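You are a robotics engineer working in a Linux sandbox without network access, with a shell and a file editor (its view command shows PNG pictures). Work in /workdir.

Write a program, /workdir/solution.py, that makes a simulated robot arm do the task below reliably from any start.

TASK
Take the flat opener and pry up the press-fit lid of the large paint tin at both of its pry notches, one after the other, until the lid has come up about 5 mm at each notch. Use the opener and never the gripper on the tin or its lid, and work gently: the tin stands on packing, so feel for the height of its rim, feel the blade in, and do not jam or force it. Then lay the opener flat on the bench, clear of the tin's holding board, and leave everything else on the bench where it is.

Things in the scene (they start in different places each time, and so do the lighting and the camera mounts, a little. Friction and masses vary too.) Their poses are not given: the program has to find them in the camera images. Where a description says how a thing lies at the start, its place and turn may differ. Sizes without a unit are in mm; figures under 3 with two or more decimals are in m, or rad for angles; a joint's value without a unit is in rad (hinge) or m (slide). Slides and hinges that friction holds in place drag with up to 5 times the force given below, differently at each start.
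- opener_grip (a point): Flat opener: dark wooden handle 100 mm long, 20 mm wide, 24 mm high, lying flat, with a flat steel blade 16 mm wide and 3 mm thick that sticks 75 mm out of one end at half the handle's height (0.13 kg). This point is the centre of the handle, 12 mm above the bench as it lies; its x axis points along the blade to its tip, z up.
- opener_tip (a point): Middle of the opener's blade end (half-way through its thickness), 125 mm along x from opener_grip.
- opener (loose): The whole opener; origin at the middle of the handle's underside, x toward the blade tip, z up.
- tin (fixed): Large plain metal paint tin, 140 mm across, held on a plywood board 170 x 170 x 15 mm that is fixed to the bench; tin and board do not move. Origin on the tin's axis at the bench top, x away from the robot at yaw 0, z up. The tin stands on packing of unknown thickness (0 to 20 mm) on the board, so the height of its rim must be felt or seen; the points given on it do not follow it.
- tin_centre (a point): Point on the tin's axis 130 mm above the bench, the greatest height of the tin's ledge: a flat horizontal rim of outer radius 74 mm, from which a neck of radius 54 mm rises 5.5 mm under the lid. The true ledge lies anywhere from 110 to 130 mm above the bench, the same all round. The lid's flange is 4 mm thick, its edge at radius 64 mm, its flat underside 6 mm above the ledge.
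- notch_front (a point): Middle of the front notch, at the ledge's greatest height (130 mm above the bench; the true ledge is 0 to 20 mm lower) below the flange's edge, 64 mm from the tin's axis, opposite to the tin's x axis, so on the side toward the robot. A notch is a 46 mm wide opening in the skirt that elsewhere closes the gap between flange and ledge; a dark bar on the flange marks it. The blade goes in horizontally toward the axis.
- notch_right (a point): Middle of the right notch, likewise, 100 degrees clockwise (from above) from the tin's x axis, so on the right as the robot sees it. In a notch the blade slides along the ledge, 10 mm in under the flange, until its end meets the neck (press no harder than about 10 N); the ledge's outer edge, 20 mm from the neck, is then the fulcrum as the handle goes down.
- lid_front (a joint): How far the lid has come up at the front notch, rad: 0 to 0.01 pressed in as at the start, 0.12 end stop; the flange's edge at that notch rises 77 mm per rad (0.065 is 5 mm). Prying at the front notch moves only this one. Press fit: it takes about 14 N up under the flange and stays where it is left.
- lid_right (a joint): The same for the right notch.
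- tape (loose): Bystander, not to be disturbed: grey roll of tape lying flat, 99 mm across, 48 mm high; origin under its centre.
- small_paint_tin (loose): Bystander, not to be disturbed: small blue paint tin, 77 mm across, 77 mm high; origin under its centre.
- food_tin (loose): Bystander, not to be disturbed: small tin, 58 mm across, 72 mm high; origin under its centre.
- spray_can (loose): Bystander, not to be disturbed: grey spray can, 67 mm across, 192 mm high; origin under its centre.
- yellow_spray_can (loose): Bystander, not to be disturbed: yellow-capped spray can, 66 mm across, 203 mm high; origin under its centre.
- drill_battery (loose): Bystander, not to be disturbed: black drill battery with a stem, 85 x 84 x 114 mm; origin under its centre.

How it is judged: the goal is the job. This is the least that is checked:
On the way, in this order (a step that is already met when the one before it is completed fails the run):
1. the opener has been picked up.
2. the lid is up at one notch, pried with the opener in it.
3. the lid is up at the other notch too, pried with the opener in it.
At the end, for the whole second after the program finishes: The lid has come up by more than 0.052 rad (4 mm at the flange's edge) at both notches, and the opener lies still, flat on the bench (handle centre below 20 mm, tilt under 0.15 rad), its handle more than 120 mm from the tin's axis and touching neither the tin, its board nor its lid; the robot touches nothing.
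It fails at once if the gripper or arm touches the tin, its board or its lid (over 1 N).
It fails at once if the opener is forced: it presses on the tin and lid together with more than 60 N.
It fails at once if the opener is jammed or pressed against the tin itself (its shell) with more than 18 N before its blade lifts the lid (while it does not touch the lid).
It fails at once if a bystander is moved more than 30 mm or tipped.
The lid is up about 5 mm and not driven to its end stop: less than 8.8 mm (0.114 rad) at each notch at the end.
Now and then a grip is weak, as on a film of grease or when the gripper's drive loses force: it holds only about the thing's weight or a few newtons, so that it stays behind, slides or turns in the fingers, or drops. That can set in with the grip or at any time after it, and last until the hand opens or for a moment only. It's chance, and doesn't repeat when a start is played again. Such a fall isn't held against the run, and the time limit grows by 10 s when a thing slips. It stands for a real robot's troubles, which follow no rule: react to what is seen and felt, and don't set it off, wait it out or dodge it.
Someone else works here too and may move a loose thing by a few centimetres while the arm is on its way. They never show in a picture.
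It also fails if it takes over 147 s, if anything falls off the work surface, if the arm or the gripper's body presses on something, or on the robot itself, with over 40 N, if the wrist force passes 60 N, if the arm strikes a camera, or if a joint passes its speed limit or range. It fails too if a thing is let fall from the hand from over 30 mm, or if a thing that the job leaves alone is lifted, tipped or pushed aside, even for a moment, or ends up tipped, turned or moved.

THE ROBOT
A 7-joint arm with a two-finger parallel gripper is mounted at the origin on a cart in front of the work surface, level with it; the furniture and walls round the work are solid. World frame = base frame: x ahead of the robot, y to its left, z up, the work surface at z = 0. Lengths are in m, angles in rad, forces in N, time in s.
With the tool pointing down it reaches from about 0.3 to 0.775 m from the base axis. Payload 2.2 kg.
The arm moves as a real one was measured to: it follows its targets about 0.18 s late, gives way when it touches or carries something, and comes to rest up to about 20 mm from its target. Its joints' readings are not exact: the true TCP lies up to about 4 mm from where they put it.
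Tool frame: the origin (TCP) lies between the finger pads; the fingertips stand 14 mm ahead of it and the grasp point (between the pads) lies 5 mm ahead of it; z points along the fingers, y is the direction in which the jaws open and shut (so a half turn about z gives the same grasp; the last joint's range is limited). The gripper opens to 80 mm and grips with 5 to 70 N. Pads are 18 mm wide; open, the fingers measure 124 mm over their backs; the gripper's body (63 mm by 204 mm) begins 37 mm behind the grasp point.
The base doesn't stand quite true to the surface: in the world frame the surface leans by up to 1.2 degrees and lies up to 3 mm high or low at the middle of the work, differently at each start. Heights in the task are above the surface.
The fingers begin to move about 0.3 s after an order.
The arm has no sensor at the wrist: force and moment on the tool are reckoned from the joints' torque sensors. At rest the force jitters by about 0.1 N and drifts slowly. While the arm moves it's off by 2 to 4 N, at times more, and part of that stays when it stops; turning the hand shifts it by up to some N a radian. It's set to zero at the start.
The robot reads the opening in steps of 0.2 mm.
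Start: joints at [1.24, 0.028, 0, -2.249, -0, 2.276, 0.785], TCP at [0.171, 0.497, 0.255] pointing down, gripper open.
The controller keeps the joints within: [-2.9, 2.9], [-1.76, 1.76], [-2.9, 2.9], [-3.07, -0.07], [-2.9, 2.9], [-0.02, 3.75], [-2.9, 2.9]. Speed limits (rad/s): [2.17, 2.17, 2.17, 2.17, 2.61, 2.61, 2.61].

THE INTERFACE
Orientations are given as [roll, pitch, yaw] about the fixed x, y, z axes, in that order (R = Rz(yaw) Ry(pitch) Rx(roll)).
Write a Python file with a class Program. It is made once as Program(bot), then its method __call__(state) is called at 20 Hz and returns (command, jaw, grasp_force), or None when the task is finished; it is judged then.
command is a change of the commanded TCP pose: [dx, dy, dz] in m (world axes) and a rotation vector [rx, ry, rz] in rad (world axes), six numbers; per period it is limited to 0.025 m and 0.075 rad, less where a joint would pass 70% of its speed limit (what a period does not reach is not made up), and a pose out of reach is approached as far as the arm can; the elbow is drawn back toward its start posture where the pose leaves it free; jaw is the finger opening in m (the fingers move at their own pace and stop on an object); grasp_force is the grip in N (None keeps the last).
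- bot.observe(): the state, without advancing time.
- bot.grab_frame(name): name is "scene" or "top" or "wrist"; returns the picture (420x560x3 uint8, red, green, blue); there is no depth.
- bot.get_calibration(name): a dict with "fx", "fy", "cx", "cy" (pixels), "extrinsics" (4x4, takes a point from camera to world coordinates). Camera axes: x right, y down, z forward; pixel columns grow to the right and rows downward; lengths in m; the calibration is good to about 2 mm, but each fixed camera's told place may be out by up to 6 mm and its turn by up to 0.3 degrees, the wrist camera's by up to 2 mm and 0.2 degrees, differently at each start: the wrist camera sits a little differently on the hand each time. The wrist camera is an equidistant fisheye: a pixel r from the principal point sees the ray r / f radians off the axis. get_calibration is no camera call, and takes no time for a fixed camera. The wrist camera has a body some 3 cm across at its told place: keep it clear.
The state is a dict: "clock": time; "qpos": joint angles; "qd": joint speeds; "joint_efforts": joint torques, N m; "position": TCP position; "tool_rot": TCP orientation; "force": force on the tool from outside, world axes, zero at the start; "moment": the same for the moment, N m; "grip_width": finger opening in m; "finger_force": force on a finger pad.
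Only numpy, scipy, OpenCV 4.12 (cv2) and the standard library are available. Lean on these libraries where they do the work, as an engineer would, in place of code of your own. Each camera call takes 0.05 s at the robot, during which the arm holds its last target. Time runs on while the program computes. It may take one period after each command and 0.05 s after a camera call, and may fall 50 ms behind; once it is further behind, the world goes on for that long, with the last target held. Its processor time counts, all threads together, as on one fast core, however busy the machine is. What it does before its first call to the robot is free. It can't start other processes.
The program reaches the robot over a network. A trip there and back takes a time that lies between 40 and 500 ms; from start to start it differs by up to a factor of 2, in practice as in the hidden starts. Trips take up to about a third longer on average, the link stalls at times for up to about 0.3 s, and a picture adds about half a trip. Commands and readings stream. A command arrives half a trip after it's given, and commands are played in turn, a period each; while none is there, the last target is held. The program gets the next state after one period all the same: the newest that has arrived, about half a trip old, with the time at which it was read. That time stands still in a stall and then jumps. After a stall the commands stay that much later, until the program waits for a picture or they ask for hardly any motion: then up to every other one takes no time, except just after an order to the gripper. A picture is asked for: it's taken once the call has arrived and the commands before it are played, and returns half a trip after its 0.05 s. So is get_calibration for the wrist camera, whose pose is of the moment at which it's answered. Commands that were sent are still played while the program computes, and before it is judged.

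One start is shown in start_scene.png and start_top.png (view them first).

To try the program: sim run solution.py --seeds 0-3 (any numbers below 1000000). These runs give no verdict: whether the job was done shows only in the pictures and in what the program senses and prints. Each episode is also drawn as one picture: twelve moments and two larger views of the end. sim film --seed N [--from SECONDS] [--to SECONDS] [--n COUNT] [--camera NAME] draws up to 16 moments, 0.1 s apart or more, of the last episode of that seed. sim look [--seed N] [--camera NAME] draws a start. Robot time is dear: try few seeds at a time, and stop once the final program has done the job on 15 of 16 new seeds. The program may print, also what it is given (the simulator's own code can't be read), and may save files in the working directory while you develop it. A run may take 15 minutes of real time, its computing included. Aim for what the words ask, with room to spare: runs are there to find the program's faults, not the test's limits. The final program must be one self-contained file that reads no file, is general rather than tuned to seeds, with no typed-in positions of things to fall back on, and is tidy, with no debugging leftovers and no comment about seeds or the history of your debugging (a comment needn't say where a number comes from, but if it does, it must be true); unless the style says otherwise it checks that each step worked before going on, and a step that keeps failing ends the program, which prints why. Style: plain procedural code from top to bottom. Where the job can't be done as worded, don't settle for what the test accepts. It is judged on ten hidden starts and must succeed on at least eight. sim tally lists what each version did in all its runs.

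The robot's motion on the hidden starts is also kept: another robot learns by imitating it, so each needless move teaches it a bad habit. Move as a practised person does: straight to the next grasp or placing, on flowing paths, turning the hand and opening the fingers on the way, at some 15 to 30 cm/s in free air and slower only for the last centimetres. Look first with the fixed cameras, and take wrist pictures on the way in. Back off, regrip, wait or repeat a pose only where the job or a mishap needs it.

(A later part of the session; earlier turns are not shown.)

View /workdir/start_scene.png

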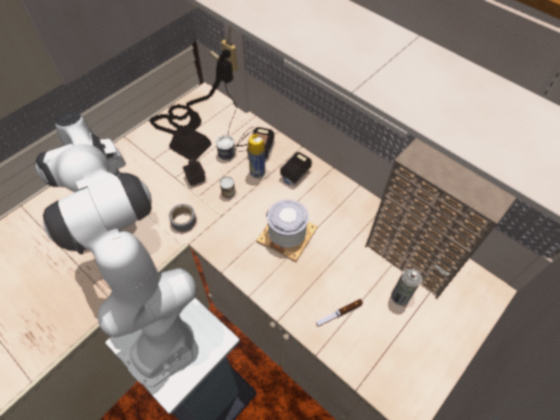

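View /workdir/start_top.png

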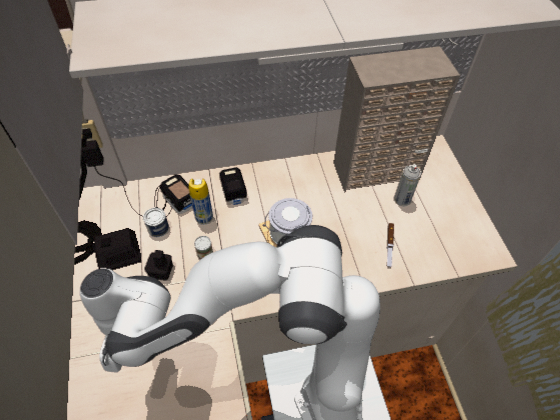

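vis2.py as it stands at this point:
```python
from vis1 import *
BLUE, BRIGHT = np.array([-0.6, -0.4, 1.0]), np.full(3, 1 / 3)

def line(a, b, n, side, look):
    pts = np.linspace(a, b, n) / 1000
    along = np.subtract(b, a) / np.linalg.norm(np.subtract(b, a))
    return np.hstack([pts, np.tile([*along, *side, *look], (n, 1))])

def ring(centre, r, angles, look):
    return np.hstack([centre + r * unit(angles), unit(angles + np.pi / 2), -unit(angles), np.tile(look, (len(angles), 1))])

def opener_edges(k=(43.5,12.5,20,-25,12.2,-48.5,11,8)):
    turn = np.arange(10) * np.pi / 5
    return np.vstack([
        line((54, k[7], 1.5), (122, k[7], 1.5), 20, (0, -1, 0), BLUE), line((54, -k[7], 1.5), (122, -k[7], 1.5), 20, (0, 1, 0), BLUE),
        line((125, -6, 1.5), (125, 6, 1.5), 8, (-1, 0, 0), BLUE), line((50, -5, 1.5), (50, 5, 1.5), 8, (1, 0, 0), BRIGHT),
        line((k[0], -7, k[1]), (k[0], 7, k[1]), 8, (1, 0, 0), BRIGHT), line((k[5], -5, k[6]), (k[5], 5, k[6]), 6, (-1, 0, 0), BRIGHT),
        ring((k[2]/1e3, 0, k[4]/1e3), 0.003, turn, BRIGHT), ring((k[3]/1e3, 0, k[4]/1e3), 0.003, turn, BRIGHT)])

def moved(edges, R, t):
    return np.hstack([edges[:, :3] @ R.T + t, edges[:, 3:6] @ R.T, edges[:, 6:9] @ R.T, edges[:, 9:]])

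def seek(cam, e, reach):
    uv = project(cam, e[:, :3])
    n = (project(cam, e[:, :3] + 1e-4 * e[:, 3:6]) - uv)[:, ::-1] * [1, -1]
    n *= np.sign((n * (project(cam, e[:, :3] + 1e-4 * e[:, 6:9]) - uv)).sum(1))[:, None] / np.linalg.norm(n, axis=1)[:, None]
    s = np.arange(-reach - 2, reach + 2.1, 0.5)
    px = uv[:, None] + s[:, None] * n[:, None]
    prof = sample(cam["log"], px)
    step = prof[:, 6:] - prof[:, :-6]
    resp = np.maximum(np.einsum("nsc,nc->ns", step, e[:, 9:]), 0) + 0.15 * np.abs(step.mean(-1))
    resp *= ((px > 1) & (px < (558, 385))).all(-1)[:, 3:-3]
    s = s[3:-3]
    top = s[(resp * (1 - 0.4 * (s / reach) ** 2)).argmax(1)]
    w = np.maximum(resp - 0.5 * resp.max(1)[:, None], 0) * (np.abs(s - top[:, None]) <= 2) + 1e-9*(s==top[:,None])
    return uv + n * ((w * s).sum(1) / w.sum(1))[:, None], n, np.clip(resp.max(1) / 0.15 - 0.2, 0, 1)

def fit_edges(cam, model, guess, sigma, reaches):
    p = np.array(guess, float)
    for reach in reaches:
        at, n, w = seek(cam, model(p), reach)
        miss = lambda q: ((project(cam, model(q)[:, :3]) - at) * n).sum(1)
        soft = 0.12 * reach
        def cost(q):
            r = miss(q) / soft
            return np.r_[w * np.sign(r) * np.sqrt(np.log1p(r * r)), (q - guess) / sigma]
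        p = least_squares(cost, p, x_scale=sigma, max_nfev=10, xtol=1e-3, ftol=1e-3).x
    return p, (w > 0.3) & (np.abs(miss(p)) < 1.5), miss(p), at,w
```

```bash
cd /workdir; cat > solution.py <<'E'
"""Pry up the lid of the paint tin at both notches with the flat opener, then lay the opener down.

A pose is [x, y, z, yaw, pitch, roll] of a frame with x ahead and z up; pitch is positive nose up.
The hand's frame sits at the TCP, with x toward the wrist camera and z up, away from the fingers.
Moves are given for the working frame: the hand's while it is empty, else that of the blade's tip.
Routines that move the arm are generators, which yield one command per period.
"""
from itertools import product
from types import SimpleNamespace

import cv2
import numpy as np
from scipy import ndimage
from scipy.interpolate import BSpline
from scipy.optimize import least_squares
from scipy.spatial.transform import Rotation

DT = 0.05
LEDGE_R, FLANGE_R, NECK_R, WALL_R, DISC_R = 0.074, 0.064, 0.054, 0.070, 0.029
GAP, BLADE, TIP, HANDLE_Z = 0.006, 0.003, 0.125, 0.012
NOTCHES = {"front": 0.0, "right": np.radians(80)}   # heading of the blade, from the tin's x axis
LID_LEVER = 0.077                                   # rise of the flange's edge per rad of the lid
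LIFT, ENOUGH = 0.0055, 0.0047                       # rise aimed for, and the least accepted
INSERT_PITCH = -0.03                                # the tip touches the ledge before the rest of the blade
JAW_OPEN, GRIP_FORCE = 0.06, 70.0
BENCH = (0.28, 0.82, -0.68, 0.42)                   # searched area: x from, to, y from, to
CELL = 0.005
X, Y, Z = np.eye(3)
BLUE, BRIGHT = np.array([-0.6, -0.4, 1.0]), np.full(3, 1 / 3)   # weights of log red, green, blue


class Trouble(Exception):
    """A step did not work."""


class Slip(Trouble):
    """The opener has moved in the fingers or left them."""


# ---------------------------------------------------------------- geometry

def unit(angle):
    angle = np.asarray(angle, float)
    return np.stack([np.cos(angle), np.sin(angle), 0 * angle], -1)


def wrap(angle, near=0.0):
    return (angle - near + np.pi) % (2 * np.pi) - np.pi + near


def pose(place, yaw=0.0, pitch=0.0):
    return np.array([*place, yaw, pitch, 0.0])


def frame(poses):
    """The 4x4 matrices of poses."""
    poses = np.asarray(poses, float)
    flat = poses.reshape(-1, 6)
    out = np.tile(np.eye(4), (len(flat), 1, 1))
    out[:, :3, :3] = Rotation.from_euler("xyz", flat[:, :2:-1] * [1, -1, 1]).as_matrix()
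    out[:, :3, 3] = flat[:, :3]
    return out.reshape(poses.shape[:-1] + (4, 4))


def pose_of(matrix, near_yaw=0.0):
    roll, pitch, yaw = Rotation.from_matrix(matrix[:3, :3]).as_euler("xyz")
    return np.array([*matrix[:3, 3], wrap(yaw, near_yaw), -pitch, roll])


def wrist_angles(poses, tool):
    """For poses of the working frame: joint 7, and the wrist's bend (0 is its singularity)."""
    hand = frame(poses) @ np.linalg.inv(tool)
    up, tcp = hand[..., :3, 2], hand[..., :3, 3]
    out = unit(np.arctan2(tcp[..., 1], tcp[..., 0]))
    for _ in range(3):
        centre = tcp + 0.206 * up - 0.088 * out - 0.333 * Z
        azimuth, d = np.arctan2(centre[..., 1], centre[..., 0]), np.linalg.norm(centre, axis=-1)
        slope = np.arcsin(centre[..., 2] / d) - np.arccos(np.clip((d * d + 0.0476) / (0.786 * d), -1, 1)) - 0.212
        forearm = np.cos(slope)[..., None] * unit(azimuth) + np.sin(slope)[..., None] * Z
        along = (forearm * up).sum(-1)
        out = forearm - along[..., None] * up
        out /= np.linalg.norm(out, axis=-1, keepdims=True)
    heading = wrap(np.arctan2(hand[..., 1, 0], hand[..., 0, 0]), poses[..., 3])
    return np.pi / 4 - heading + wrap(np.arctan2(out[..., 1], out[..., 0]), azimuth), np.arccos(-along)


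# ---------------------------------------------------------------- pictures

def camera(calibration, rgb):
    """A calibrated picture in log colour, in which light and shade only add offsets."""
    return dict(calibration, log=np.log(rgb.astype(np.float32) + 8))


def project(cam, points):
    p = (points - cam["extrinsics"][:3, 3]) @ cam["extrinsics"][:3, :3]
    if cam.get("fisheye"):
        r = np.hypot(p[..., 0], p[..., 1]) + 1e-9
        scale = np.arctan2(r, p[..., 2]) / r
    else:
        scale = 1 / p[..., 2]
    return np.stack([cam["cx"] + cam["fx"] * scale * p[..., 0], cam["cy"] + cam["fy"] * scale * p[..., 1]], -1)


def sample(image, pixels):
    pixels = pixels.astype(np.float32)
    return cv2.remap(image, pixels[..., 0], pixels[..., 1], cv2.INTER_LINEAR, borderMode=cv2.BORDER_REPLICATE)


def colour_at(cam, points):
    return sample(cam["log"], project(cam, points))


def level_grid(box, z, cell):
    x, y = np.meshgrid(np.arange(box[0], box[1], cell), np.arange(box[2], box[3], cell), indexing="ij")
    return np.stack([x, y, np.full_like(x, z)], -1)


def peaks(score, grid, count):
    """The places of the highest scores, well apart from each other."""
    score = score.copy()
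    for _ in range(count):
        place = grid[np.unravel_index(score.argmax(), score.shape)]
        yield place, score.max()
        score[np.linalg.norm(grid - place, axis=-1) < 0.08] = -np.inf


def find_tin(cam):
    """Pose of the ledge's centre: round edges propose places, the yellow board's outline decides."""
    cell, z = 0.003, 0.124
    grid = level_grid(BENCH, z, cell)
    view = cv2.GaussianBlur(colour_at(cam, grid), (0, 0), 0.8)
    gx, gy = cv2.Sobel(view, -1, 0, 1) / 8, cv2.Sobel(view, -1, 1, 0) / 8
    norm = (gx * gx + gy * gy).sum(-1) + 0.012 ** 2
    u, v = np.mgrid[-28:29, -28:29] * cell
    rim, disc = (np.exp(-((np.hypot(u, v) - r) / cell) ** 2) for r in (LEDGE_R, DISC_R))
    rings, twice = 0.7 * rim / rim.sum() + 0.3 * disc / disc.sum(), 2 * np.arctan2(v, u)
    roundness = (cv2.filter2D((gx * gx - gy * gy).sum(-1) / norm, -1, rings * np.cos(twice))
                 + cv2.filter2D((2 * gx * gy).sum(-1) / norm, -1, rings * np.sin(twice)))
    yaws = np.arange(-0.95, 0.95, 0.02)
    sides = (yaws[:, None] + np.arange(4) * np.pi / 2)[..., None]
    along = np.linspace(-0.08, 0.08, 17)[:, None] * unit(sides + np.pi / 2)
    inner, outer = ((along + r * unit(sides)).reshape(len(yaws), -1, 3) for r in (0.081, 0.090))
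    eye, best = cam["extrinsics"][:3, 3], (0.0, None)
    for (top, round_score), height in product(peaks(roundness, grid, 4), np.arange(0.108, 0.142, 0.004)):
        centre = eye + (top - eye) * (height - eye[2]) / (z - eye[2])
        board = np.array([*centre[:2], 0.012])
        step = np.clip((colour_at(cam, board + outer) - colour_at(cam, board + inner)) @ BLUE, 0, 0.3).mean(1)
        if round_score * step.max() > best[0]:
            # The board is square; the front notch is at the side that faces the robot.
            facing = np.arctan2(centre[1], centre[0])
            yaw = facing + wrap(4 * (yaws[step.argmax()] - facing)) / 4
            best = round_score * step.max(), pose([*centre[:2], np.clip(height - 0.008, 0.112, 0.128)], yaw)
    if best[0] < 0.03:
        raise Trouble("the tin is not to be seen")
    return best[1]


def find_opener(cams, box, cell, tin):
    """Rough pose of the lying opener, a brown bar with steel at one end, or None."""
    grid = level_grid(box, 0.018, cell)
    maps = []
    for cam in cams:
        view = colour_at(cam, grid)
        view -= np.median(view[::3, ::3].reshape(-1, 3), 0)
        brown = np.clip(-view.mean(-1) / 0.6, 0, 1) * np.clip((view[..., 0] - view[..., 2]) / 0.2, 0, 1)
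        brown *= np.linalg.norm(grid[..., :2] - tin[:2], axis=-1) > 0.095
        maps.append((brown, np.clip(view @ BLUE / 0.12, 0, 1), np.clip(np.abs(view).max(-1) / 0.3, 0, 1)))

    def strip(image, middle, yaw, start, end, offsets):
        points = (middle + np.linspace(start, end, 15)[:, None, None] * unit(yaw)
                  + np.array(offsets)[:, None] * unit(yaw + np.pi / 2))
        return sample(image, (points[..., 1::-1] - [box[2], box[0]]) / cell).mean()

    best = (0.65, None)
    for brown, steel, odd in maps:
        labels, _ = ndimage.label(ndimage.binary_closing(brown > 0.4, np.ones((3, 3))))
        areas = np.bincount(labels.ravel()) * cell ** 2
        for label in np.flatnonzero((areas > 0.001) & (areas < 0.006)):
            points = grid[labels == label]
            middle = points.mean(0)
            axis = np.linalg.svd(points - middle, full_matrices=False)[2][0]
            for yaw in np.arctan2(axis[1], axis[0]) + np.array([0, np.pi]):
                at = (middle, yaw)
                handle = (strip(brown, *at, -0.045, 0.045, [-0.005, 0, 0.005])
                          - strip(brown, *at, -0.045, 0.045, [-0.026, 0.026]) - strip(brown, *at, 0.065, 0.12, [0]))
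                blade = sum(weight * (strip(image, *at, 0.06, 0.115, [-0.005, 0, 0.005])
                                      - strip(image, *at, 0.06, 0.115, [-0.022, 0.022]))
                            for image, weight in ((steel, 0.8), (odd, 0.2)))
                if handle > 0.55 and handle + blade > best[0]:
                    best = handle + blade, pose([*middle[:2], HANDLE_Z], yaw)
    return best[1]


def survey(cams):
    """Find the tin, the opener, the spray cans, the tall furniture and the bare bench in the fixed pictures."""
    tin = find_tin(cams[0])
    opener = find_opener(cams, BENCH, 0.003, tin)
    if opener is None:
        raise Trouble("the opener is not to be seen")
    grid = level_grid(BENCH, 0, CELL)
    can_score, filled = 1.0, 1.0
    for cam in cams:
        off = cam["log"] - np.percentile(colour_at(cam, grid[::3, ::3]).reshape(-1, 3), 75, axis=0).astype(np.float32)
        contrast = np.abs(off).max(-1)
        ray = grid - cam["extrinsics"][:3, 3]
        across = unit(np.arctan2(ray[..., 1], ray[..., 0]) + np.pi / 2)
        for side in (across, -across):
            steps = [np.subtract(*(sample(contrast, project(cam, grid + r * side + z * Z)) for r in (0.027, 0.040)))
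                     for z in np.linspace(0.01, 0.11, 5)]
            can_score = can_score * (np.clip(steps, 0, 0.4).mean(0) + 0.02)
        odd = np.maximum(-off.mean(-1) / 0.5, np.abs(off[..., 0] - off[..., 2]) / 0.16)
        filled = np.minimum(filled, [sample(odd, project(cam, grid + z * Z)) for z in np.linspace(0, 0.25, 8)])
    tall = ndimage.minimum_filter(ndimage.maximum_filter((filled.mean(0) > 0.85) & (filled[0] > 0.8), 3), 3)
    tall &= np.linalg.norm(grid[..., :2] - tin[:2], axis=-1) > 0.14
    tall = ndimage.grey_opening(tall, 13)
    clutter = ndimage.grey_opening(filled[:2].min(0) > 0.9, 5)
    return SimpleNamespace(tin=tin, opener=opener, bench_z=0.0, cans=[p for p, _ in peaks(can_score, grid, 2)],
                           to_tall=ndimage.distance_transform_edt(~tall) * CELL - CELL / 2,
                           to_clutter=ndimage.distance_transform_edt(~clutter) * CELL)


# An edge model has a row per point: place, direction of the edge, direction across it, and the
# colour weights that rise in that direction.

def straight_edge(start, end, count, across, colour):
    """A straight edge between two points given in mm."""
    along = np.subtract(end, start) / np.linalg.norm(np.subtract(end, start))
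    return np.hstack([np.linspace(start, end, count) / 1000, np.tile([*along, *across, *colour], (count, 1))])


def round_edge(centre, radius, angles, colour):
    return np.hstack([centre + radius * unit(angles), unit(angles + np.pi / 2), -unit(angles),
                      np.tile(colour, (len(angles), 1))])


def placed(edges, matrix):
    vectors = edges[:, :9].reshape(-1, 3, 3) @ matrix[:3, :3].T
    vectors[:, 0] += matrix[:3, 3]
    return np.hstack([vectors.reshape(-1, 9), edges[:, 9:]])


OPENER_EDGES = np.vstack([                                                  # about opener_grip
    straight_edge((55, 7.9, 1.5), (122, 7.9, 1.5), 20, -Y, BLUE),           # the blade's sides
    straight_edge((55, -7.9, 1.5), (122, -7.9, 1.5), 20, Y, BLUE),
    straight_edge((125, -6, 1.5), (125, 6, 1.5), 8, -X, BLUE),              # its end
    straight_edge((50, -5, 1.5), (50, 5, 1.5), 8, X, BRIGHT),               # its root
    straight_edge((42.3, -7, 12.5), (42.3, 7, 12.5), 8, X, BRIGHT),         # the back of the ferrule
    round_edge([0.0206, 0, 0.0127], 0.0028, np.arange(10) * np.pi / 5, BRIGHT),     # the rivets
    round_edge([-0.0239, 0, 0.0127], 0.0028, np.arange(10) * np.pi / 5, BRIGHT)])


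def seek_edges(cam, edges, reach):
    """For each model point the best edge within reach (pixels): its pixel, its normal and a weight."""
    start = project(cam, edges[:, :3])
    along, across = (project(cam, edges[:, :3] + 1e-4 * edges[:, k:k + 3]) - start for k in (3, 6))
    normal = along[:, ::-1] * [1, -1] / np.linalg.norm(along, axis=1, keepdims=True)
    normal *= np.sign((normal * across).sum(1, keepdims=True))
    offsets = np.arange(-reach - 2, reach + 2.1, 0.5)
    pixels = start[:, None] + offsets[:, None] * normal[:, None]
    profile = sample(cam["log"], pixels)
    step, offsets = profile[:, 6:] - profile[:, :-6], offsets[3:-3]
    response = np.maximum(np.einsum("nsc,nc->ns", step, edges[:, 9:]), 0) + 0.15 * np.abs(step.mean(-1))
    response *= ((pixels > 1) & (pixels < (558, 385))).all(-1)[:, 3:-3]     # the hand fills the lowest rows
    top = offsets[(response * (1 - 0.4 * (offsets / reach) ** 2)).argmax(1)]
    strength = response.max(1)
    near = (np.maximum(response - strength[:, None] / 2, 0) + 1e-9) * (np.abs(offsets - top[:, None]) <= 2)
    shift = (near * offsets).sum(1) / near.sum(1)
    return start + shift[:, None] * normal, normal, np.clip(strength / 0.15 - 0.2, 0, 1)


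def fit_edges(cam, model, guess, spread, reaches):
    """Fit the parameters of model(parameters) -> edges to the picture; also tells which points match."""
    guess, spread = np.array(guess, float), np.array(spread)
    best = guess
    for reach in reaches:
        found, normal, weight = seek_edges(cam, model(best), reach)

        def misses(values):
            return ((project(cam, model(values)[:, :3]) - found) * normal).sum(1)

        def residuals(change):
            miss = misses(guess + change * spread) / (0.12 * reach)
            return np.r_[weight * np.sign(miss) * np.sqrt(np.log1p(miss * miss)), change]

        best = guess + spread * least_squares(residuals, (best - guess) / spread, method="lm", ftol=1e-3, max_nfev=60).x
    return best, (weight > 0.3) & (np.abs(misses(best)) < 1.5)


def see_lying_opener(cam, world):
    """The opener's pose on the bench from a wrist picture, or None."""
    x, y = world.opener[:2]
    rough = find_opener([cam], (x - 0.17, x + 0.17, y - 0.17, y + 0.17), 0.002, world.tin)
    if rough is None:
        return None
    best, count = None, 40
    for shift in (0, 0.008, -0.008):
        guess = np.r_[rough[:3] + shift * unit(rough[3]), rough[3]]
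        values, match = fit_edges(cam, lambda v: placed(OPENER_EDGES, frame([*v, 0, 0])),
                                  guess, [0.01, 0.01, 0.008, 0.1], (18, 8, 4))
        if match.sum() > count and match[48:].sum() >= 14:
            best, count = pose(values[:3], values[3]), match.sum()
        if count > 70:
            break
    return best


def see_held_opener(cam, hand, grip):
    """The opener's pose in the hand, or None if it is nowhere near the expected one."""
    values, match = fit_edges(cam, lambda v: placed(OPENER_EDGES, hand @ frame([*v, 0])),
                              grip[:5], [0.004, 0.002, 0.003, 0.04, 0.03], (20, 9, 4))
    return np.r_[values, 0] if match[:40].sum() >= 10 and match[48:].sum() >= 16 else None


def see_ledge(cam, tin, heading, held):
    """The centre of the ledge, from its outline beside the blade."""
    eye = cam["extrinsics"][:3, 3]
    angles = heading + np.pi + np.linspace(-1.4, 1.4, 90)
    rim = tin[:3] + LEDGE_R * unit(angles)
    to_rim = (rim - eye) @ held[:3, :3]
    local_eye = (eye - held[:3, 3]) @ held[:3, :3]
    beside_blade = np.abs(local_eye[1] - to_rim[:, 1] * local_eye[2] / to_rim[:, 2]) > 0.0105
    against_bench = ((eye - rim) * unit(angles)).sum(1) < 0.004         # else the tin's wall shows behind it
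    angles = angles[beside_blade & against_bench]
    centre, match = fit_edges(cam, lambda v: round_edge(v, LEDGE_R - 0.0003, angles, BLUE),
                              tin[:3], [0.01, 0.01, 0.01], (45, 16, 7, 5))
    left = wrap(angles - heading - np.pi) < 0
    if min(match[left].sum(), match[~left].sum()) < 8:
        raise Trouble("the tin's rim is not where it was expected")
    return centre


# ---------------------------------------------------------------- planning

HAND_BALLS = np.array([*[(0, y, z, 0.032) for y in (-0.072, -0.036, 0, 0.036, 0.072) for z in (0.058, 0.07)],
                       *[(0, 0, z, 0.05) for z in (0.13, 0.18, 0.23, 0.28)], (0.076, -0.012, 0.079, 0.02),
                       (0, 0.042, 0.002, 0.013), (0, -0.042, 0.002, 0.013)])        # x, y, z, radius
OPENER_BALLS = np.array([(0, 0, 0, 0.006), (-0.04, 0, 0, 0.008), (-0.1, 0, 0, 0.012), (-0.165, 0, 0, 0.012)])


def map_value(image, points):
    cells = (points[..., :2] - [BENCH[0], BENCH[2]]) / CELL
    return ndimage.map_coordinates(image, np.moveaxis(cells, -1, 0), order=1, mode="nearest")


def clearances(world, poses, tool, with_tin=True):
    """Free room round each ball of the hand, and of the opener if it is held, at poses of the working frame."""
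    balls = np.c_[(HAND_BALLS[:, :3] - tool[:3, 3]) @ tool[:3, :3], HAND_BALLS[:, 3]]
    if tool[0, 3] > 0:
        balls = np.vstack([balls[:-2], OPENER_BALLS])
    frames = frame(poses)
    points = np.swapaxes(frames[..., :3, :3] @ balls[:, :3].T + frames[..., :3, 3:], -1, -2)
    room = map_value(world.to_tall, points)
    cylinders = [(can, 0.036, 0.205) for can in world.cans]
    if with_tin:
        cylinders += [(world.tin, LEDGE_R + 0.003, world.tin[2] + 0.016), (world.tin, 0.12, 0.02)]
        room = np.minimum(room, points[..., 2])
    for centre, radius, top in cylinders:
        beside, above = np.linalg.norm(points[..., :2] - centre[:2], axis=-1) - radius, points[..., 2] - top
        room = np.minimum(room, np.hypot(beside.clip(0), above.clip(0)) + np.maximum(beside, above).clip(None, 0))
    return room - balls[:, 3]


def short_of(value, wanted):
    return np.maximum(1 - value / wanted, 0) ** 2


def tool_of(grip):
    """The blade's tip in the hand's frame, for a pose of the opener in it."""
    return frame(grip) @ frame(pose(TIP * X))


def grip_at(ahead, lean):
    """The opener's pose in a hand that leans toward the blade and holds the handle ahead of its centre."""
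    turn = frame(pose([0, 0, 0], 0, lean))[:3, :3]
    return pose(-0.005 * Z - turn @ [ahead, 0, 0.004], 0, lean)


def lever_pose(centre, heading, pitch, depth):
    """The tip's pose with the blade lying on the ledge's edge and reaching past it by depth."""
    turn = frame(pose([0, 0, 0], heading, pitch))[:3, :3]
    return pose(centre[:3] - LEDGE_R * unit(heading) + turn @ [depth, 0, BLADE / 2], heading, pitch)


def notch_room(world, heading, tool):
    poses = [lever_pose(world.tin, heading, *stage) for stage in ((0, 0.002), (0.25, 0.02), (0.48, 0.02))]
    return clearances(world, np.array(poses), tool, with_tin=False).min()


def plan_heading(world, notch, tool):
    """Heading of the blade at a notch: in its middle, or toward one end if that gives the hand room."""
    middle = world.tin[3] + NOTCHES[notch]
    return middle + min((0, -0.06, 0.06, -0.12, 0.12),
                        key=lambda s: short_of(notch_room(world, middle + s, tool), 0.025) + abs(s))


def plan_grasp(world):
    """The hand's pose for the grasp, and the pose that the opener will have in it.

    A hand that leans toward the blade ends the pry nearly upright, clear of the wrist's singularity
    and of what stands behind it. It is set askew to the handle only where an obstacle or the range of
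    joint 7 asks for it; the closing fingers then turn the opener into line.
    """
    opener, best = world.opener, (np.inf,)
    yaw = wrap(opener[3], np.arctan2(opener[1], opener[0]) + np.pi / 4)
    skews = np.linspace(-1, 1, 41)
    for ahead, lean in product((0.031, 0.023), (0.1, 0.2, 0.3, 0.38, 0.45)):
        grip = grip_at(ahead, lean)
        tool = tool_of(grip)
        point = opener[:3] + ahead * unit(yaw) + 0.004 * Z
        hands = np.array([pose(point + 0.005 * (np.sin(lean) * unit(y) + np.cos(lean) * Z), y, -lean)
                          for y in yaw + skews])
        stages = np.stack([hands, hands + pose(0.05 * Z, 0, lean / 2), hands + pose(0.1 * Z, 0, lean)])
        joint7, bend = wrist_angles(stages, np.eye(4))
        room = clearances(world, stages, np.eye(4))[..., :-2].min((0, 2))
        pry_room = notch_room(world, plan_heading(world, "right", tool), tool)
        cost = (8 * short_of(room, 0.025) + 4 * short_of(pry_room, 0.025) + 3 * short_of(bend[0], 0.3)
                + 30 * short_of(2.9 - np.abs(joint7).max(0), 0.25)
                + np.abs(skews) + abs(lean - 0.3) + 40 * (0.031 - ahead))
        if cost.min() < best[0]:
            best = cost.min(), hands[cost.argmin()], grip
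    return best[1:]


def plan_rest(world, tip, tool):
    """The nearest pose of the tip at which the opener lies on bare bench, with room for the hand."""
    yaws = tip[3] + np.array([0, -0.3, 0.3, -0.6, 0.6])
    places = level_grid((0.34, 0.7, -0.5, 0.2), world.bench_z + HANDLE_Z, 0.02).reshape(-1, 3)
    poses = np.array([pose(place, yaw) for place, yaw in product(places, yaws)])
    body = poses[:, None, :3] - np.linspace(0, 0.175, 6)[:, None] * unit(poses[:, 3])[:, None]
    joint7, bend = wrist_angles(poses, tool)
    cost = (np.linalg.norm(body[:, 3, :2] - (tip[:3] - 0.1 * unit(tip[3]))[:2], axis=1) + 0.15 * np.abs(poses[:, 3] - tip[3])
            + short_of(map_value(world.to_clutter, body).min(1), 0.05) + short_of(bend, 0.3)
            + 5 * short_of(np.linalg.norm(body[..., :2] - world.tin[:2], axis=-1).min(1) - 0.12, 0.04)
            + 5 * short_of(body[..., 0].min(1) - BENCH[0], 0.05) + 5 * short_of(2.9 - np.abs(joint7), 0.3)
            + 5 * short_of(np.linalg.norm(body[:, 3, :2], axis=1) - 0.3, 0.08)
            + 5 * short_of(clearances(world, poses, tool)[:, :-len(OPENER_BALLS)].min(1), 0.03))
    return poses[cost.argmin()]


def spline(controls, count):
    """Poses along the smooth curve that the control poses (first axis) span."""
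    degree = min(3, len(controls) - 1)
    knots = np.r_[np.zeros(degree), np.linspace(0, 1, len(controls) - degree + 1), np.ones(degree)]
    return BSpline(knots, np.array(controls), degree)(np.linspace(0, 1, count))


def plan_route(world, start, goal, tool, rises=(0.02, 0.07, 0.14, 0.25), falls=(0.02, 0.07, 0.14, 0.25)):
    """Control poses of the shortest smooth path that keeps clear of things."""
    middle = (start + goal) / 2
    outward = unit(np.arctan2(middle[1], middle[0]))
    aside = unit(np.arctan2(middle[1], middle[0]) + np.pi / 2)
    detours = (0 * Z, 0.06 * outward, 0.14 * outward, -0.08 * outward, 0.08 * aside, -0.08 * aside)
    options = np.array([[start + pose(rise * Z), middle + pose((rise + fall) / 2 * Z + detour), goal + pose(fall * Z), goal]
                        for rise, fall, detour in product(rises, falls, detours)])
    paths = spline([np.tile(start, (len(options), 1)), *np.swapaxes(options, 0, 1)], 24)
    room = clearances(world, paths, tool)
    run = np.cumsum(np.linalg.norm(np.diff(paths[..., :3], axis=0, prepend=paths[:1, :, :3]), axis=-1), 0)[..., None]
    wanted = np.minimum(0.035, np.minimum(room[0] + 0.4 * run, room[-1] + 0.4 * (run[-1] - run)))
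    tcp = (frame(paths) @ np.linalg.inv(tool))[..., :2, 3]
    cost = (run[-1, :, 0] + 15 * (wanted - room).max((0, 2)).clip(0)
            + 3 * (0.38 - np.linalg.norm(tcp, axis=-1).min(0)).clip(0)
            + 3 * (np.abs(wrist_angles(paths, tool)[0]).max(0) - 2.75).clip(0))
    return list(options[cost.argmin()])


# ---------------------------------------------------------------- moving and feeling

def hand_frame(state):
    out = np.eye(4)
    out[:3, :3] = Rotation.from_euler("xyz", state["tool_rot"]).as_matrix() * [1, -1, -1]
    out[:3, 3] = state["position"]
    return out


def measured(arm):
    return pose_of(hand_frame(arm.state) @ arm.tool, arm.target[3])


def rebase(arm, grip):
    """Go on from where the arm really is, with the opener at this pose in the hand (None: empty)."""
    arm.grip, arm.tool = grip, np.eye(4) if grip is None else tool_of(grip)
    arm.target = measured(arm)
    arm.trim = pose_of(arm.sent @ arm.tool, arm.target[3]) - arm.target
    arm.trail = [arm.target] * (arm.lag + 6)


def step(arm, target, free=None):
    """One period toward a target pose.

    Friction and load keep the arm off its commands. In slow moves a trim takes that up, for the turn
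    and along the free directions; it compares the reading with the targets of one delay ago.
    """
    if free is not None:
        errors = np.array(arm.trail[-arm.lag - 5:-arm.lag + 3]) - measured(arm)
        error = errors[np.linalg.norm(errors * [1, 1, 1, 0.1, 0.1, 0.1], axis=1).argmin()]
        arm.trim[:3] += 1.1 * DT * sum(np.clip(error[:3] @ axis, -0.008, 0.008) * axis for axis in free)
        arm.trim[3:] += 0.8 * DT * np.clip(error[3:], -0.04, 0.04)
    arm.target = np.array(target)
    arm.trail = arm.trail[1:] + [arm.target]
    before, arm.sent = arm.sent, frame(arm.target + arm.trim) @ np.linalg.inv(arm.tool)
    yield np.r_[arm.sent[:3, 3] - before[:3, 3], Rotation.from_matrix(arm.sent[:3, :3] @ before[:3, :3].T).as_rotvec()]
    if arm.grip is not None and arm.jaw == 0 and arm.state["grip_width"] < 0.012:
        rebase(arm, None)
        raise Slip("the opener has left the fingers")


def hold(arm, seconds, free=None):
    for _ in range(round(seconds / DT)):
        yield from step(arm, arm.target, free)


def follow(arm, path, speed=0.28, end_speed=0.0, free=None):
    """Run along a path of poses, speeding up and slowing down smoothly."""
    change = np.diff(path, axis=0)
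    tcp = (frame(path) @ np.linalg.inv(arm.tool))[:, :3, 3]
    lengths = np.max([np.linalg.norm(change[:, :3], axis=1), np.linalg.norm(np.diff(tcp, axis=0), axis=1),
                      0.23 * np.linalg.norm(change[:, 3:], axis=1), 0.35 * np.abs(change[:, 4]),
                      0.21 * np.abs(np.diff(wrist_angles(path, arm.tool)[0]))], axis=0)
    run = np.r_[0, np.cumsum(lengths + 1e-9)]
    done, now = 0.0, 0.0
    while done < run[-1]:
        left = run[-1] - done
        now = min(speed, now + 0.6 * DT, np.sqrt(end_speed ** 2 + 0.8 * left), max(end_speed, 0.012) + 5 * left)
        done += now * DT
        yield from step(arm, [np.interp(done, run, column) for column in path.T], free)


def glide(arm, controls, **options):
    yield from follow(arm, spline([arm.target, *controls], 100), **options)


def look(arm):
    """A wrist picture, once the arm has come to rest, and the hand's frame that goes with it."""
    yield from hold(arm, 0.3)
    picture = arm.bot.grab_frame("wrist")
    arm.state = arm.bot.observe()
    hand = hand_frame(arm.state)
    arm.trail = [arm.target] * len(arm.trail)
    return camera(dict(arm.lens, extrinsics=hand @ arm.mount), picture), hand


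def feel(arm, direction, expected, beyond, force, free, slowest=0.007):
    """Advance until the tool meets a force; slow down toward the expected contact, a coordinate along direction.

    Returns whether it did so before it was beyond the expected contact by the given distance.
    """
    readings, start = [], arm.target[:3] @ direction
    for _ in range(round(10 / DT)):
        left = expected - measured(arm)[:3] @ direction
        readings.append(-arm.state["force"] @ direction)
        settled = readings[arm.lag - 4:]
        rise = np.mean(readings[-2:]) - np.min(ndimage.uniform_filter1d(settled[-30:] or readings, 5))
        if rise > force:
            return True
        if left < -beyond or arm.target[:3] @ direction > max(start, expected) + beyond + 0.025:
            break
        speed = np.clip((left - 0.002) / 1.3, slowest, 0.03)
        yield from step(arm, arm.target + pose(speed * DT * direction), free)
    return False


# ---------------------------------------------------------------- the job

def pick_up(arm, world):
    """Look at the opener from above, then grasp it."""
    arm.jaw = JAW_OPEN
    for _ in range(3):
        grasp, grip = plan_grasp(world)
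        above = grasp + pose(0.095 * Z, 0, -grasp[4])
        yield from glide(arm, plan_route(world, arm.target, above, arm.tool))
        cam, _ = yield from look(arm)
        rebase(arm, None)
        seen = see_lying_opener(cam, world)
        if seen is not None:
            break
        world.opener = find_opener(fixed_pictures(arm), BENCH, 0.003, world.tin)
        if world.opener is None:
            raise Trouble("the opener is not to be seen")
    else:
        raise Trouble("the opener does not lie flat and free on the bench")
    world.opener, world.bench_z = seen, seen[2] - HANDLE_Z
    grasp, grip = plan_grasp(world)
    yield from glide(arm, [grasp + pose(0.06 * Z), grasp + pose(0.03 * Z), grasp], speed=0.15, free=(X, Y, Z))
    for _ in range(round(3 / DT)):
        if np.linalg.norm((measured(arm) - grasp)[:3]) < 0.0035:
            break
        yield from step(arm, grasp, (X, Y, Z))
    arm.jaw, arm.force = 0.0, GRIP_FORCE
    for _ in range(round(2.5 / DT)):
        yield from step(arm, grasp, (X, Y, Z) if arm.state["grip_width"] > 0.05 else None)
        if arm.state["grip_width"] < 0.022 and (arm.state["finger_force"] > 30 or arm.state["grip_width"] < 0.012):
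            break
    if not 0.015 < arm.state["grip_width"] < 0.045:
        raise Slip("the fingers missed the opener")
    # The fingers centre the opener and turn it into line; the rest of its pose stays as it lay.
    point = seen[:3] + ((grasp[:3] - seen[:3]) @ unit(seen[3])) * unit(seen[3])
    lying = pose(point - ((grasp[:3] - seen[:3]) @ unit(seen[3])) * unit(grasp[3]), grasp[3])
    rebase(arm, pose_of(np.linalg.inv(hand_frame(arm.state)) @ frame(lying)) * [1, 0, 1, 0, 1, 0])


def check_grip(arm, cam, hand):
    """Measure how the opener sits in the hand, and go on with that pose."""
    grip = see_held_opener(cam, hand, arm.grip)
    if grip is None or abs(grip[4] - arm.grip[4]) > 0.1:
        raise Slip("the opener has moved in the fingers")
    rebase(arm, grip)


def insert(arm, world, heading):
    """Look at the notch, feel for the ledge and slide the blade in to the neck; returns the ledge's centre as felt."""
    inward, aside = unit(heading), unit(heading + np.pi / 2)
    watch = frame(pose(world.tin[:3] - 0.146 * inward + 0.045 * Z, heading)) @ arm.tool
    yield from glide(arm, plan_route(world, arm.target, pose_of(watch, heading), arm.tool))
    cam, hand = yield from look(arm)
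    check_grip(arm, cam, hand)
    world.tin[:3] = see_ledge(cam, world.tin, heading, hand @ frame(arm.grip))

    over = lever_pose(world.tin, heading, INSERT_PITCH, (LEDGE_R - FLANGE_R) / 2 + 0.0005)
    yield from glide(arm, [over + pose(0.03 * Z), over + pose(0.017 * Z)], speed=0.15, end_speed=0.015, free=(X, Y, Z))
    touched = yield from feel(arm, -Z, -over[2], 0.006, 2.5, (X, Y))
    height = measured(arm)[2] - over[2]
    if not touched or height > 0.005:
        raise Trouble("the blade came down on the lid" if touched else "the blade missed the ledge")

    yield from glide(arm, [arm.target + pose(0.003 * Z)], speed=0.03, end_speed=0.03)
    neck = world.tin[:3] @ inward - NECK_R
    touched = yield from feel(arm, inward, neck, 0.005, 5.0, (aside,))
    tip = measured(arm)
    if not touched or tip[:3] @ inward < neck - 0.004:
        raise Trouble("the blade did not go in to the neck")
    return tip[:3] + NECK_R * inward - BLADE / 2 * Z


def pry(arm, world, heading, centre):
    """Turn the blade about the ledge's edge until the lid is up."""
    inward, aside = unit(heading), unit(heading + np.pi / 2)
    depth = LEDGE_R - NECK_R
    rebase(arm, arm.grip)
    arm.trim[:3] -= 0.004 * inward
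    goal = 0.45
    path = np.array([lever_pose(centre, heading, p, depth) for p in np.linspace(arm.target[4], goal, 40)])
    yield from follow(arm, path, speed=0.07, free=(inward, aside))
    yield from hold(arm, 0.4, (inward, aside))
    cam, hand = yield from look(arm)
    arm.dbg = (centre, heading)


def withdraw(arm, world, heading):
    """Level the blade and draw it out from under the flange."""
    inward = unit(heading)
    centre = world.tin
    out = lever_pose(centre, heading, 0.08, -0.004) + pose(0.004 * Z)
    yield from glide(arm, [lever_pose(centre, heading, 0.2, 0.017), out], speed=0.13, end_speed=0.02)
    for _ in range(round(2 / DT)):
        if (centre[:3] - measured(arm)[:3]) @ inward > FLANGE_R:
            return
        yield from step(arm, arm.target - pose(0.008 * DT * inward))
    raise Trouble("the blade is stuck in the notch")


def lay_down(arm, world):
    """Set the opener on the bench by feel, let go and lift the hand."""
    rest = plan_rest(world, arm.target, arm.tool)
    route = plan_route(world, arm.target, rest + pose(0.014 * Z), arm.tool)
    yield from glide(arm, route, end_speed=0.02)
    touched = yield from feel(arm, -Z, -rest[2], 0.015, 3.5, (), slowest=0.014)
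    if not touched:
        raise Trouble("the bench was not felt")
    world.opener = pose_of(hand_frame(arm.state) @ frame(arm.grip))
    arm.jaw = JAW_OPEN
    yield from glide(arm, [arm.target + pose(0.005 * Z)], speed=0.02)
    for _ in range(round(2 / DT)):
        if arm.state["grip_width"] > 0.027:
            break
        yield from step(arm, arm.target)
    rebase(arm, None)
    yield from glide(arm, [arm.target + pose(0.05 * Z), arm.target + pose(0.1 * Z, 0, -arm.target[4])])
    cam, _ = yield from look(arm)
    return see_lying_opener(cam, world)


def fixed_pictures(arm):
    cams = [camera(arm.bot.get_calibration(name), arm.bot.grab_frame(name)) for name in ("scene", "top")]
    arm.state = arm.bot.observe()
    return cams


def job(arm):
    hand = hand_frame(arm.state)
    started = arm.state["clock"]
    lens = arm.bot.get_calibration("wrist")
    arm.lens, arm.mount = dict(lens, fisheye=True), np.linalg.inv(hand) @ lens["extrinsics"]
    cams = fixed_pictures(arm)
    trip = (arm.state["clock"] - started - 0.1) / 4        # three calls, and half a trip more for each picture
    arm.lag = int(np.clip(round((trip + 0.22) / DT), 5, 15))
    arm.sent, arm.target = hand, pose_of(hand)
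    rebase(arm, None)
    world = arm.world = survey(cams)
    yield from pick_up(arm, world)
    todo = sorted(NOTCHES, key=lambda name: abs(world.tin[3] + NOTCHES[name] - arm.target[3]))
    for notch in todo:
        heading = plan_heading(world, notch, arm.tool)
        centre = yield from insert(arm, world, heading)
        yield from pry(arm, world, heading, centre)
        yield from withdraw(arm, world, heading)
    print((yield from lay_down(arm, world)))


class Program:
    def __init__(self, bot):
        self.arm = SimpleNamespace(bot=bot, state=bot.observe(), jaw=JAW_OPEN, force=GRIP_FORCE)
        self.steps = job(self.arm)

    def __call__(self, state):
        self.arm.state = state
        try:
            return next(self.steps), self.arm.jaw, self.arm.force
        except StopIteration:
            return None
        except Trouble as trouble:
            print("Giving up:", trouble)
            return None
E
cat > t11.py <<'E'
import pickle,time
from solution import *
np.set_printoptions(precision=3,suppress=True,linewidth=200)
Q=pickle.load(open('d/all.pkl','rb'));out=[]
I=np.eye(4)
for k,d in enumerate(Q):
    t=time.time();cams=[camera(d[c+'_cal'],d[c]) for c in('scene','top')]
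    w=survey(cams);t1=time.time()
    g,grip=plan_grasp(w);t2=time.time();tool=tool_of(grip)
    r=plan_route(w,pose([.171,.497,.255],1.24),g+pose(.095*Z,0,-g[4]),I);t3=time.time()
    h=plan_heading(w,'right',tool);rest=plan_rest(w,lever_pose(w.tin,h,0,0),tool);t4=time.time()
    rest2=plan_rest(w,lever_pose(w.tin,w.tin[3],0,0),tool)
    print(k,w.tin[:4],w.opener[[0,1,3]],'skew %.2f lean %.2f L %.3f room %.3f pry %.3f sh %.2f'%(wrap(g[3]-w.opener[3]),grip[4],tool[0,3],clearances(w,g,I)[:-2].min(),notch_room(w,h,tool),h-w.tin[3]-1.396),np.array(wrist_angles(g,I)),np.diff([t,t1,t2,t3,t4]))
    G=level_grid(BENCH,0,CELL/2);im=(np.exp(colour_at(cams[0],G))-8).clip(0,255).astype('u1')
    im[map_value(w.to_tall,G)<0,2]=255;im[map_value(w.to_clutter,G)<.002,1]//=2
    px=lambda p:(int((p[1]-BENCH[2])/CELL*2),int((p[0]-BENCH[0])/CELL*2))
    for c in w.cans: cv2.circle(im,px(c),13,(255,0,0))
    for b in HAND_BALLS: cv2.circle(im,px(frame(g)@[*b[:3],1]),int(b[3]*400),(0,160,0))
    for p in spline([pose([.171,.497,.255],1.24),*r],40): cv2.circle(im,px(p),1,(0,0,0))
    for q in (rest,rest2): cv2.line(im,px(q),px(q[:3]-.175*unit(q[3])),(0,200,255),2)
    out.append(im[::-1,::-1][:,60:])
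cv2.imwrite('z.png',np.vstack([np.hstack(out[i:i+4]) for i in range(0,32,4)])[...,::-1])
E
python3 t11.py
```

View /workdir/z.png

```text
0 [ 0.537 -0.06   0.112 -0.59 ] [ 0.494 -0.421  2.783] skew -0.15 lean 0.10 L 0.094 room 0.047 pry 0.177 sh 0.00 [-2.625  0.368] [0.107 0.023 0.015 0.022]
1 [ 0.62   0.041  0.12  -0.31 ] [ 0.577 -0.25  -1.517] skew 0.00 lean 0.30 L 0.091 room 0.028 pry 0.135 sh 0.00 [1.575 0.86 ] [0.1   0.022 0.013 0.021]
2 [ 0.658 -0.089  0.116 -0.09 ] [ 0.467 -0.228 -0.909] skew 0.00 lean 0.30 L 0.091 room 0.043 pry 0.019 sh -0.12 [1.072 0.807] [0.099 0.023 0.014 0.02 ]
3 [0.584 0.068 0.12  0.45 ] [ 0.535 -0.33   1.787] skew 0.00 lean 0.30 L 0.091 room 0.044 pry 0.117 sh 0.00 [-0.774  0.309] [0.099 0.023 0.014 0.021]
4 [ 0.549 -0.035  0.124  0.11 ] [ 0.461 -0.267  1.922] skew 0.00 lean 0.45 L 0.086 room 0.033 pry 0.105 sh 0.00 [0.127 0.295] [0.098 0.023 0.014 0.021]
5 [ 0.638  0.074  0.112 -0.09 ] [ 0.434 -0.487  2.102] skew 0.00 lean 0.10 L 0.094 room 0.047 pry 0.120 sh 0.00 [-2.097  0.372] [0.098 0.023 0.014 0.021]
6 [ 0.632  0.176  0.12  -0.11 ] [ 0.482 -0.237  1.166] skew 0.00 lean 0.30 L 0.091 room 0.044 pry 0.235 sh 0.00 [-0.165  0.5  ] [0.1   0.024 0.015 0.021]
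7 [ 0.633  0.01   0.124 -0.47 ] [ 0.575 -0.233  4.145] skew 0.00 lean 0.30 L 0.091 room 0.036 pry 0.125 sh 0.00 [1.967 0.568] [0.104 0.023 0.014 0.021]
8 [0.594 0.096 0.112 0.33 ] [ 0.615 -0.182  3.894] skew 0.20 lean 0.30 L 0.091 room 0.044 pry 0.135 sh 0.00 [2.092 0.522] [0.096 0.022 0.013 0.02 ]
9 [0.561 0.084 0.112 0.37 ] [ 0.602 -0.279 -1.691] skew 0.00 lean 0.10 L 0.094 room 0.019 pry 0.104 sh 0.00 [1.874 0.708] [0.097 0.022 0.013 0.02 ]
10 [ 0.598  0.097  0.116 -0.35 ] [ 0.434 -0.403 -0.261] skew 0.00 lean 0.30 L 0.091 room 0.023 pry 0.201 sh 0.00 [0.443 0.955] [0.098 0.023 0.014 0.021]
11 [ 0.641 -0.004  0.12  -0.641] [ 0.469 -0.339  2.192] skew 0.00 lean 0.45 L 0.086 room 0.039 pry 0.131 sh 0.00 [0.539 0.246] [0.097 0.024 0.015 0.021]
12 [0.621 0.105 0.124 0.23 ] [ 0.455 -0.314  2.288] skew 0.00 lean 0.38 L 0.089 room 0.043 pry 0.145 sh 0.00 [0.657 0.247] [0.098 0.023 0.014 0.021]
13 [ 0.645  0.081  0.124 -0.11 ] [ 0.441 -0.225 -0.5  ] skew 0.00 lean 0.30 L 0.091 room 0.044 pry 0.151 sh 0.00 [0.803 0.79 ] [0.102 0.023 0.014 0.021]
14 [ 0.574 -0.068  0.116  0.23 ] [ 0.463 -0.423  1.941] skew 0.00 lean 0.10 L 0.094 room 0.047 pry 0.035 sh 0.00 [-1.744  0.345] [0.103 0.023 0.014 0.021]
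15 [ 0.636  0.072  0.112 -0.19 ] [ 0.535 -0.23   3.61 ] skew 0.35 lean 0.30 L 0.091 room 0.044 pry 0.143 sh 0.00 [1.958 0.423] [0.102 0.023 0.014 0.021]
16 [ 0.666 -0.082  0.112  0.11 ] [ 0.397 -0.322  0.973] skew 0.00 lean 0.45 L 0.086 room 0.039 pry 0.014 sh 0.06 [0.03  0.588] [0.101 0.023 0.014 0.021]
17 [ 0.605  0.014  0.12  -0.03 ] [ 0.412 -0.301  0.309] skew 0.00 lean 0.30 L 0.091 room 0.044 pry 0.094 sh 0.00 [0.221 0.687] [0.1   0.022 0.014 0.021]
18 [ 0.553 -0.002  0.116 -0.641] [ 0.502 -0.293  1.312] skew 0.00 lean 0.30 L 0.091 room 0.044 pry 0.214 sh 0.00 [-0.365  0.471] [0.1   0.023 0.014 0.021]
19 [ 0.612 -0.009  0.112 -0.69 ] [ 0.375 -0.209 -0.023] skew 0.00 lean 0.30 L 0.091 room 0.044 pry 0.162 sh 0.00 [0.531 0.637] [0.102 0.023 0.014 0.021]
20 [0.599 0.065 0.12  0.23 ] [ 0.47  -0.224  4.16 ] skew 0.00 lean 0.30 L 0.091 room 0.044 pry 0.135 sh 0.00 [1.724 0.459] [0.101 0.023 0.014 0.021]
21 [ 0.646  0.059  0.128 -0.17 ] [ 0.512 -0.173 -1.728] skew 0.00 lean 0.30 L 0.091 room 0.044 pry 0.133 sh 0.00 [1.636 0.587] [0.098 0.022 0.014 0.021]
22 [ 0.636 -0.     0.112 -0.17 ] [ 0.599 -0.213  3.372] skew -0.40 lean 0.10 L 0.094 room 0.039 pry 0.075 sh 0.00 [-2.61   0.347] [0.1   0.023 0.014 0.021]
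23 [ 0.518 -0.028  0.12   0.21 ] [ 0.437 -0.332  1.43 ] skew 0.00 lean 0.30 L 0.091 room 0.044 pry 0.095 sh 0.00 [-0.367  0.333] [0.101 0.023 0.014 0.022]
24 [0.533 0.125 0.12  0.45 ] [ 0.393 -0.223 -0.339] skew 0.00 lean 0.30 L 0.091 room 0.044 pry 0.182 sh 0.00 [0.686 0.705] [0.104 0.023 0.014 0.021]
25 [ 0.576  0.057  0.112 -0.09 ] [ 0.482 -0.303  0.771] skew 0.00 lean 0.30 L 0.091 room 0.044 pry 0.154 sh 0.00 [-0.07   0.659] [0.1   0.023 0.014 0.02 ]
26 [0.556 0.019 0.116 0.37 ] [ 0.517 -0.416  3.024] skew -0.35 lean 0.10 L 0.094 room 0.047 pry 0.061 sh 0.00 [-2.648  0.406] [0.098 0.023 0.014 0.021]
27 [0.528 0.057 0.112 0.35 ] [ 0.513 -0.227  4.876] skew 0.00 lean 0.30 L 0.091 room 0.044 pry 0.157 sh 0.00 [1.43  0.763] [0.102 0.023 0.014 0.021]
28 [ 0.641  0.017  0.12  -0.31 ] [ 0.482 -0.416  2.85 ] skew -0.25 lean 0.10 L 0.094 room 0.047 pry 0.099 sh 0.00 [-2.6    0.344] [0.099 0.023 0.014 0.022]
29 [ 0.498  0.039  0.112 -0.09 ] [ 0.574 -0.435  2.574] skew 0.20 lean 0.10 L 0.094 room -0.014 pry 0.180 sh 0.00 [-2.693  0.525] [0.106 0.023 0.014 0.022]
30 [0.532 0.136 0.116 0.05 ] [ 0.55  -0.218 -1.529] skew 0.00 lean 0.30 L 0.091 room 0.044 pry 0.189 sh 0.00 [1.562 0.767] [0.102 0.023 0.014 0.021]
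31 [0.521 0.083 0.112 0.33 ] [ 0.499 -0.261  1.432] skew 0.00 lean 0.30 L 0.091 room 0.044 pry 0.182 sh 0.00 [-0.356  0.417] [0.101 0.023 0.014 0.021]
```

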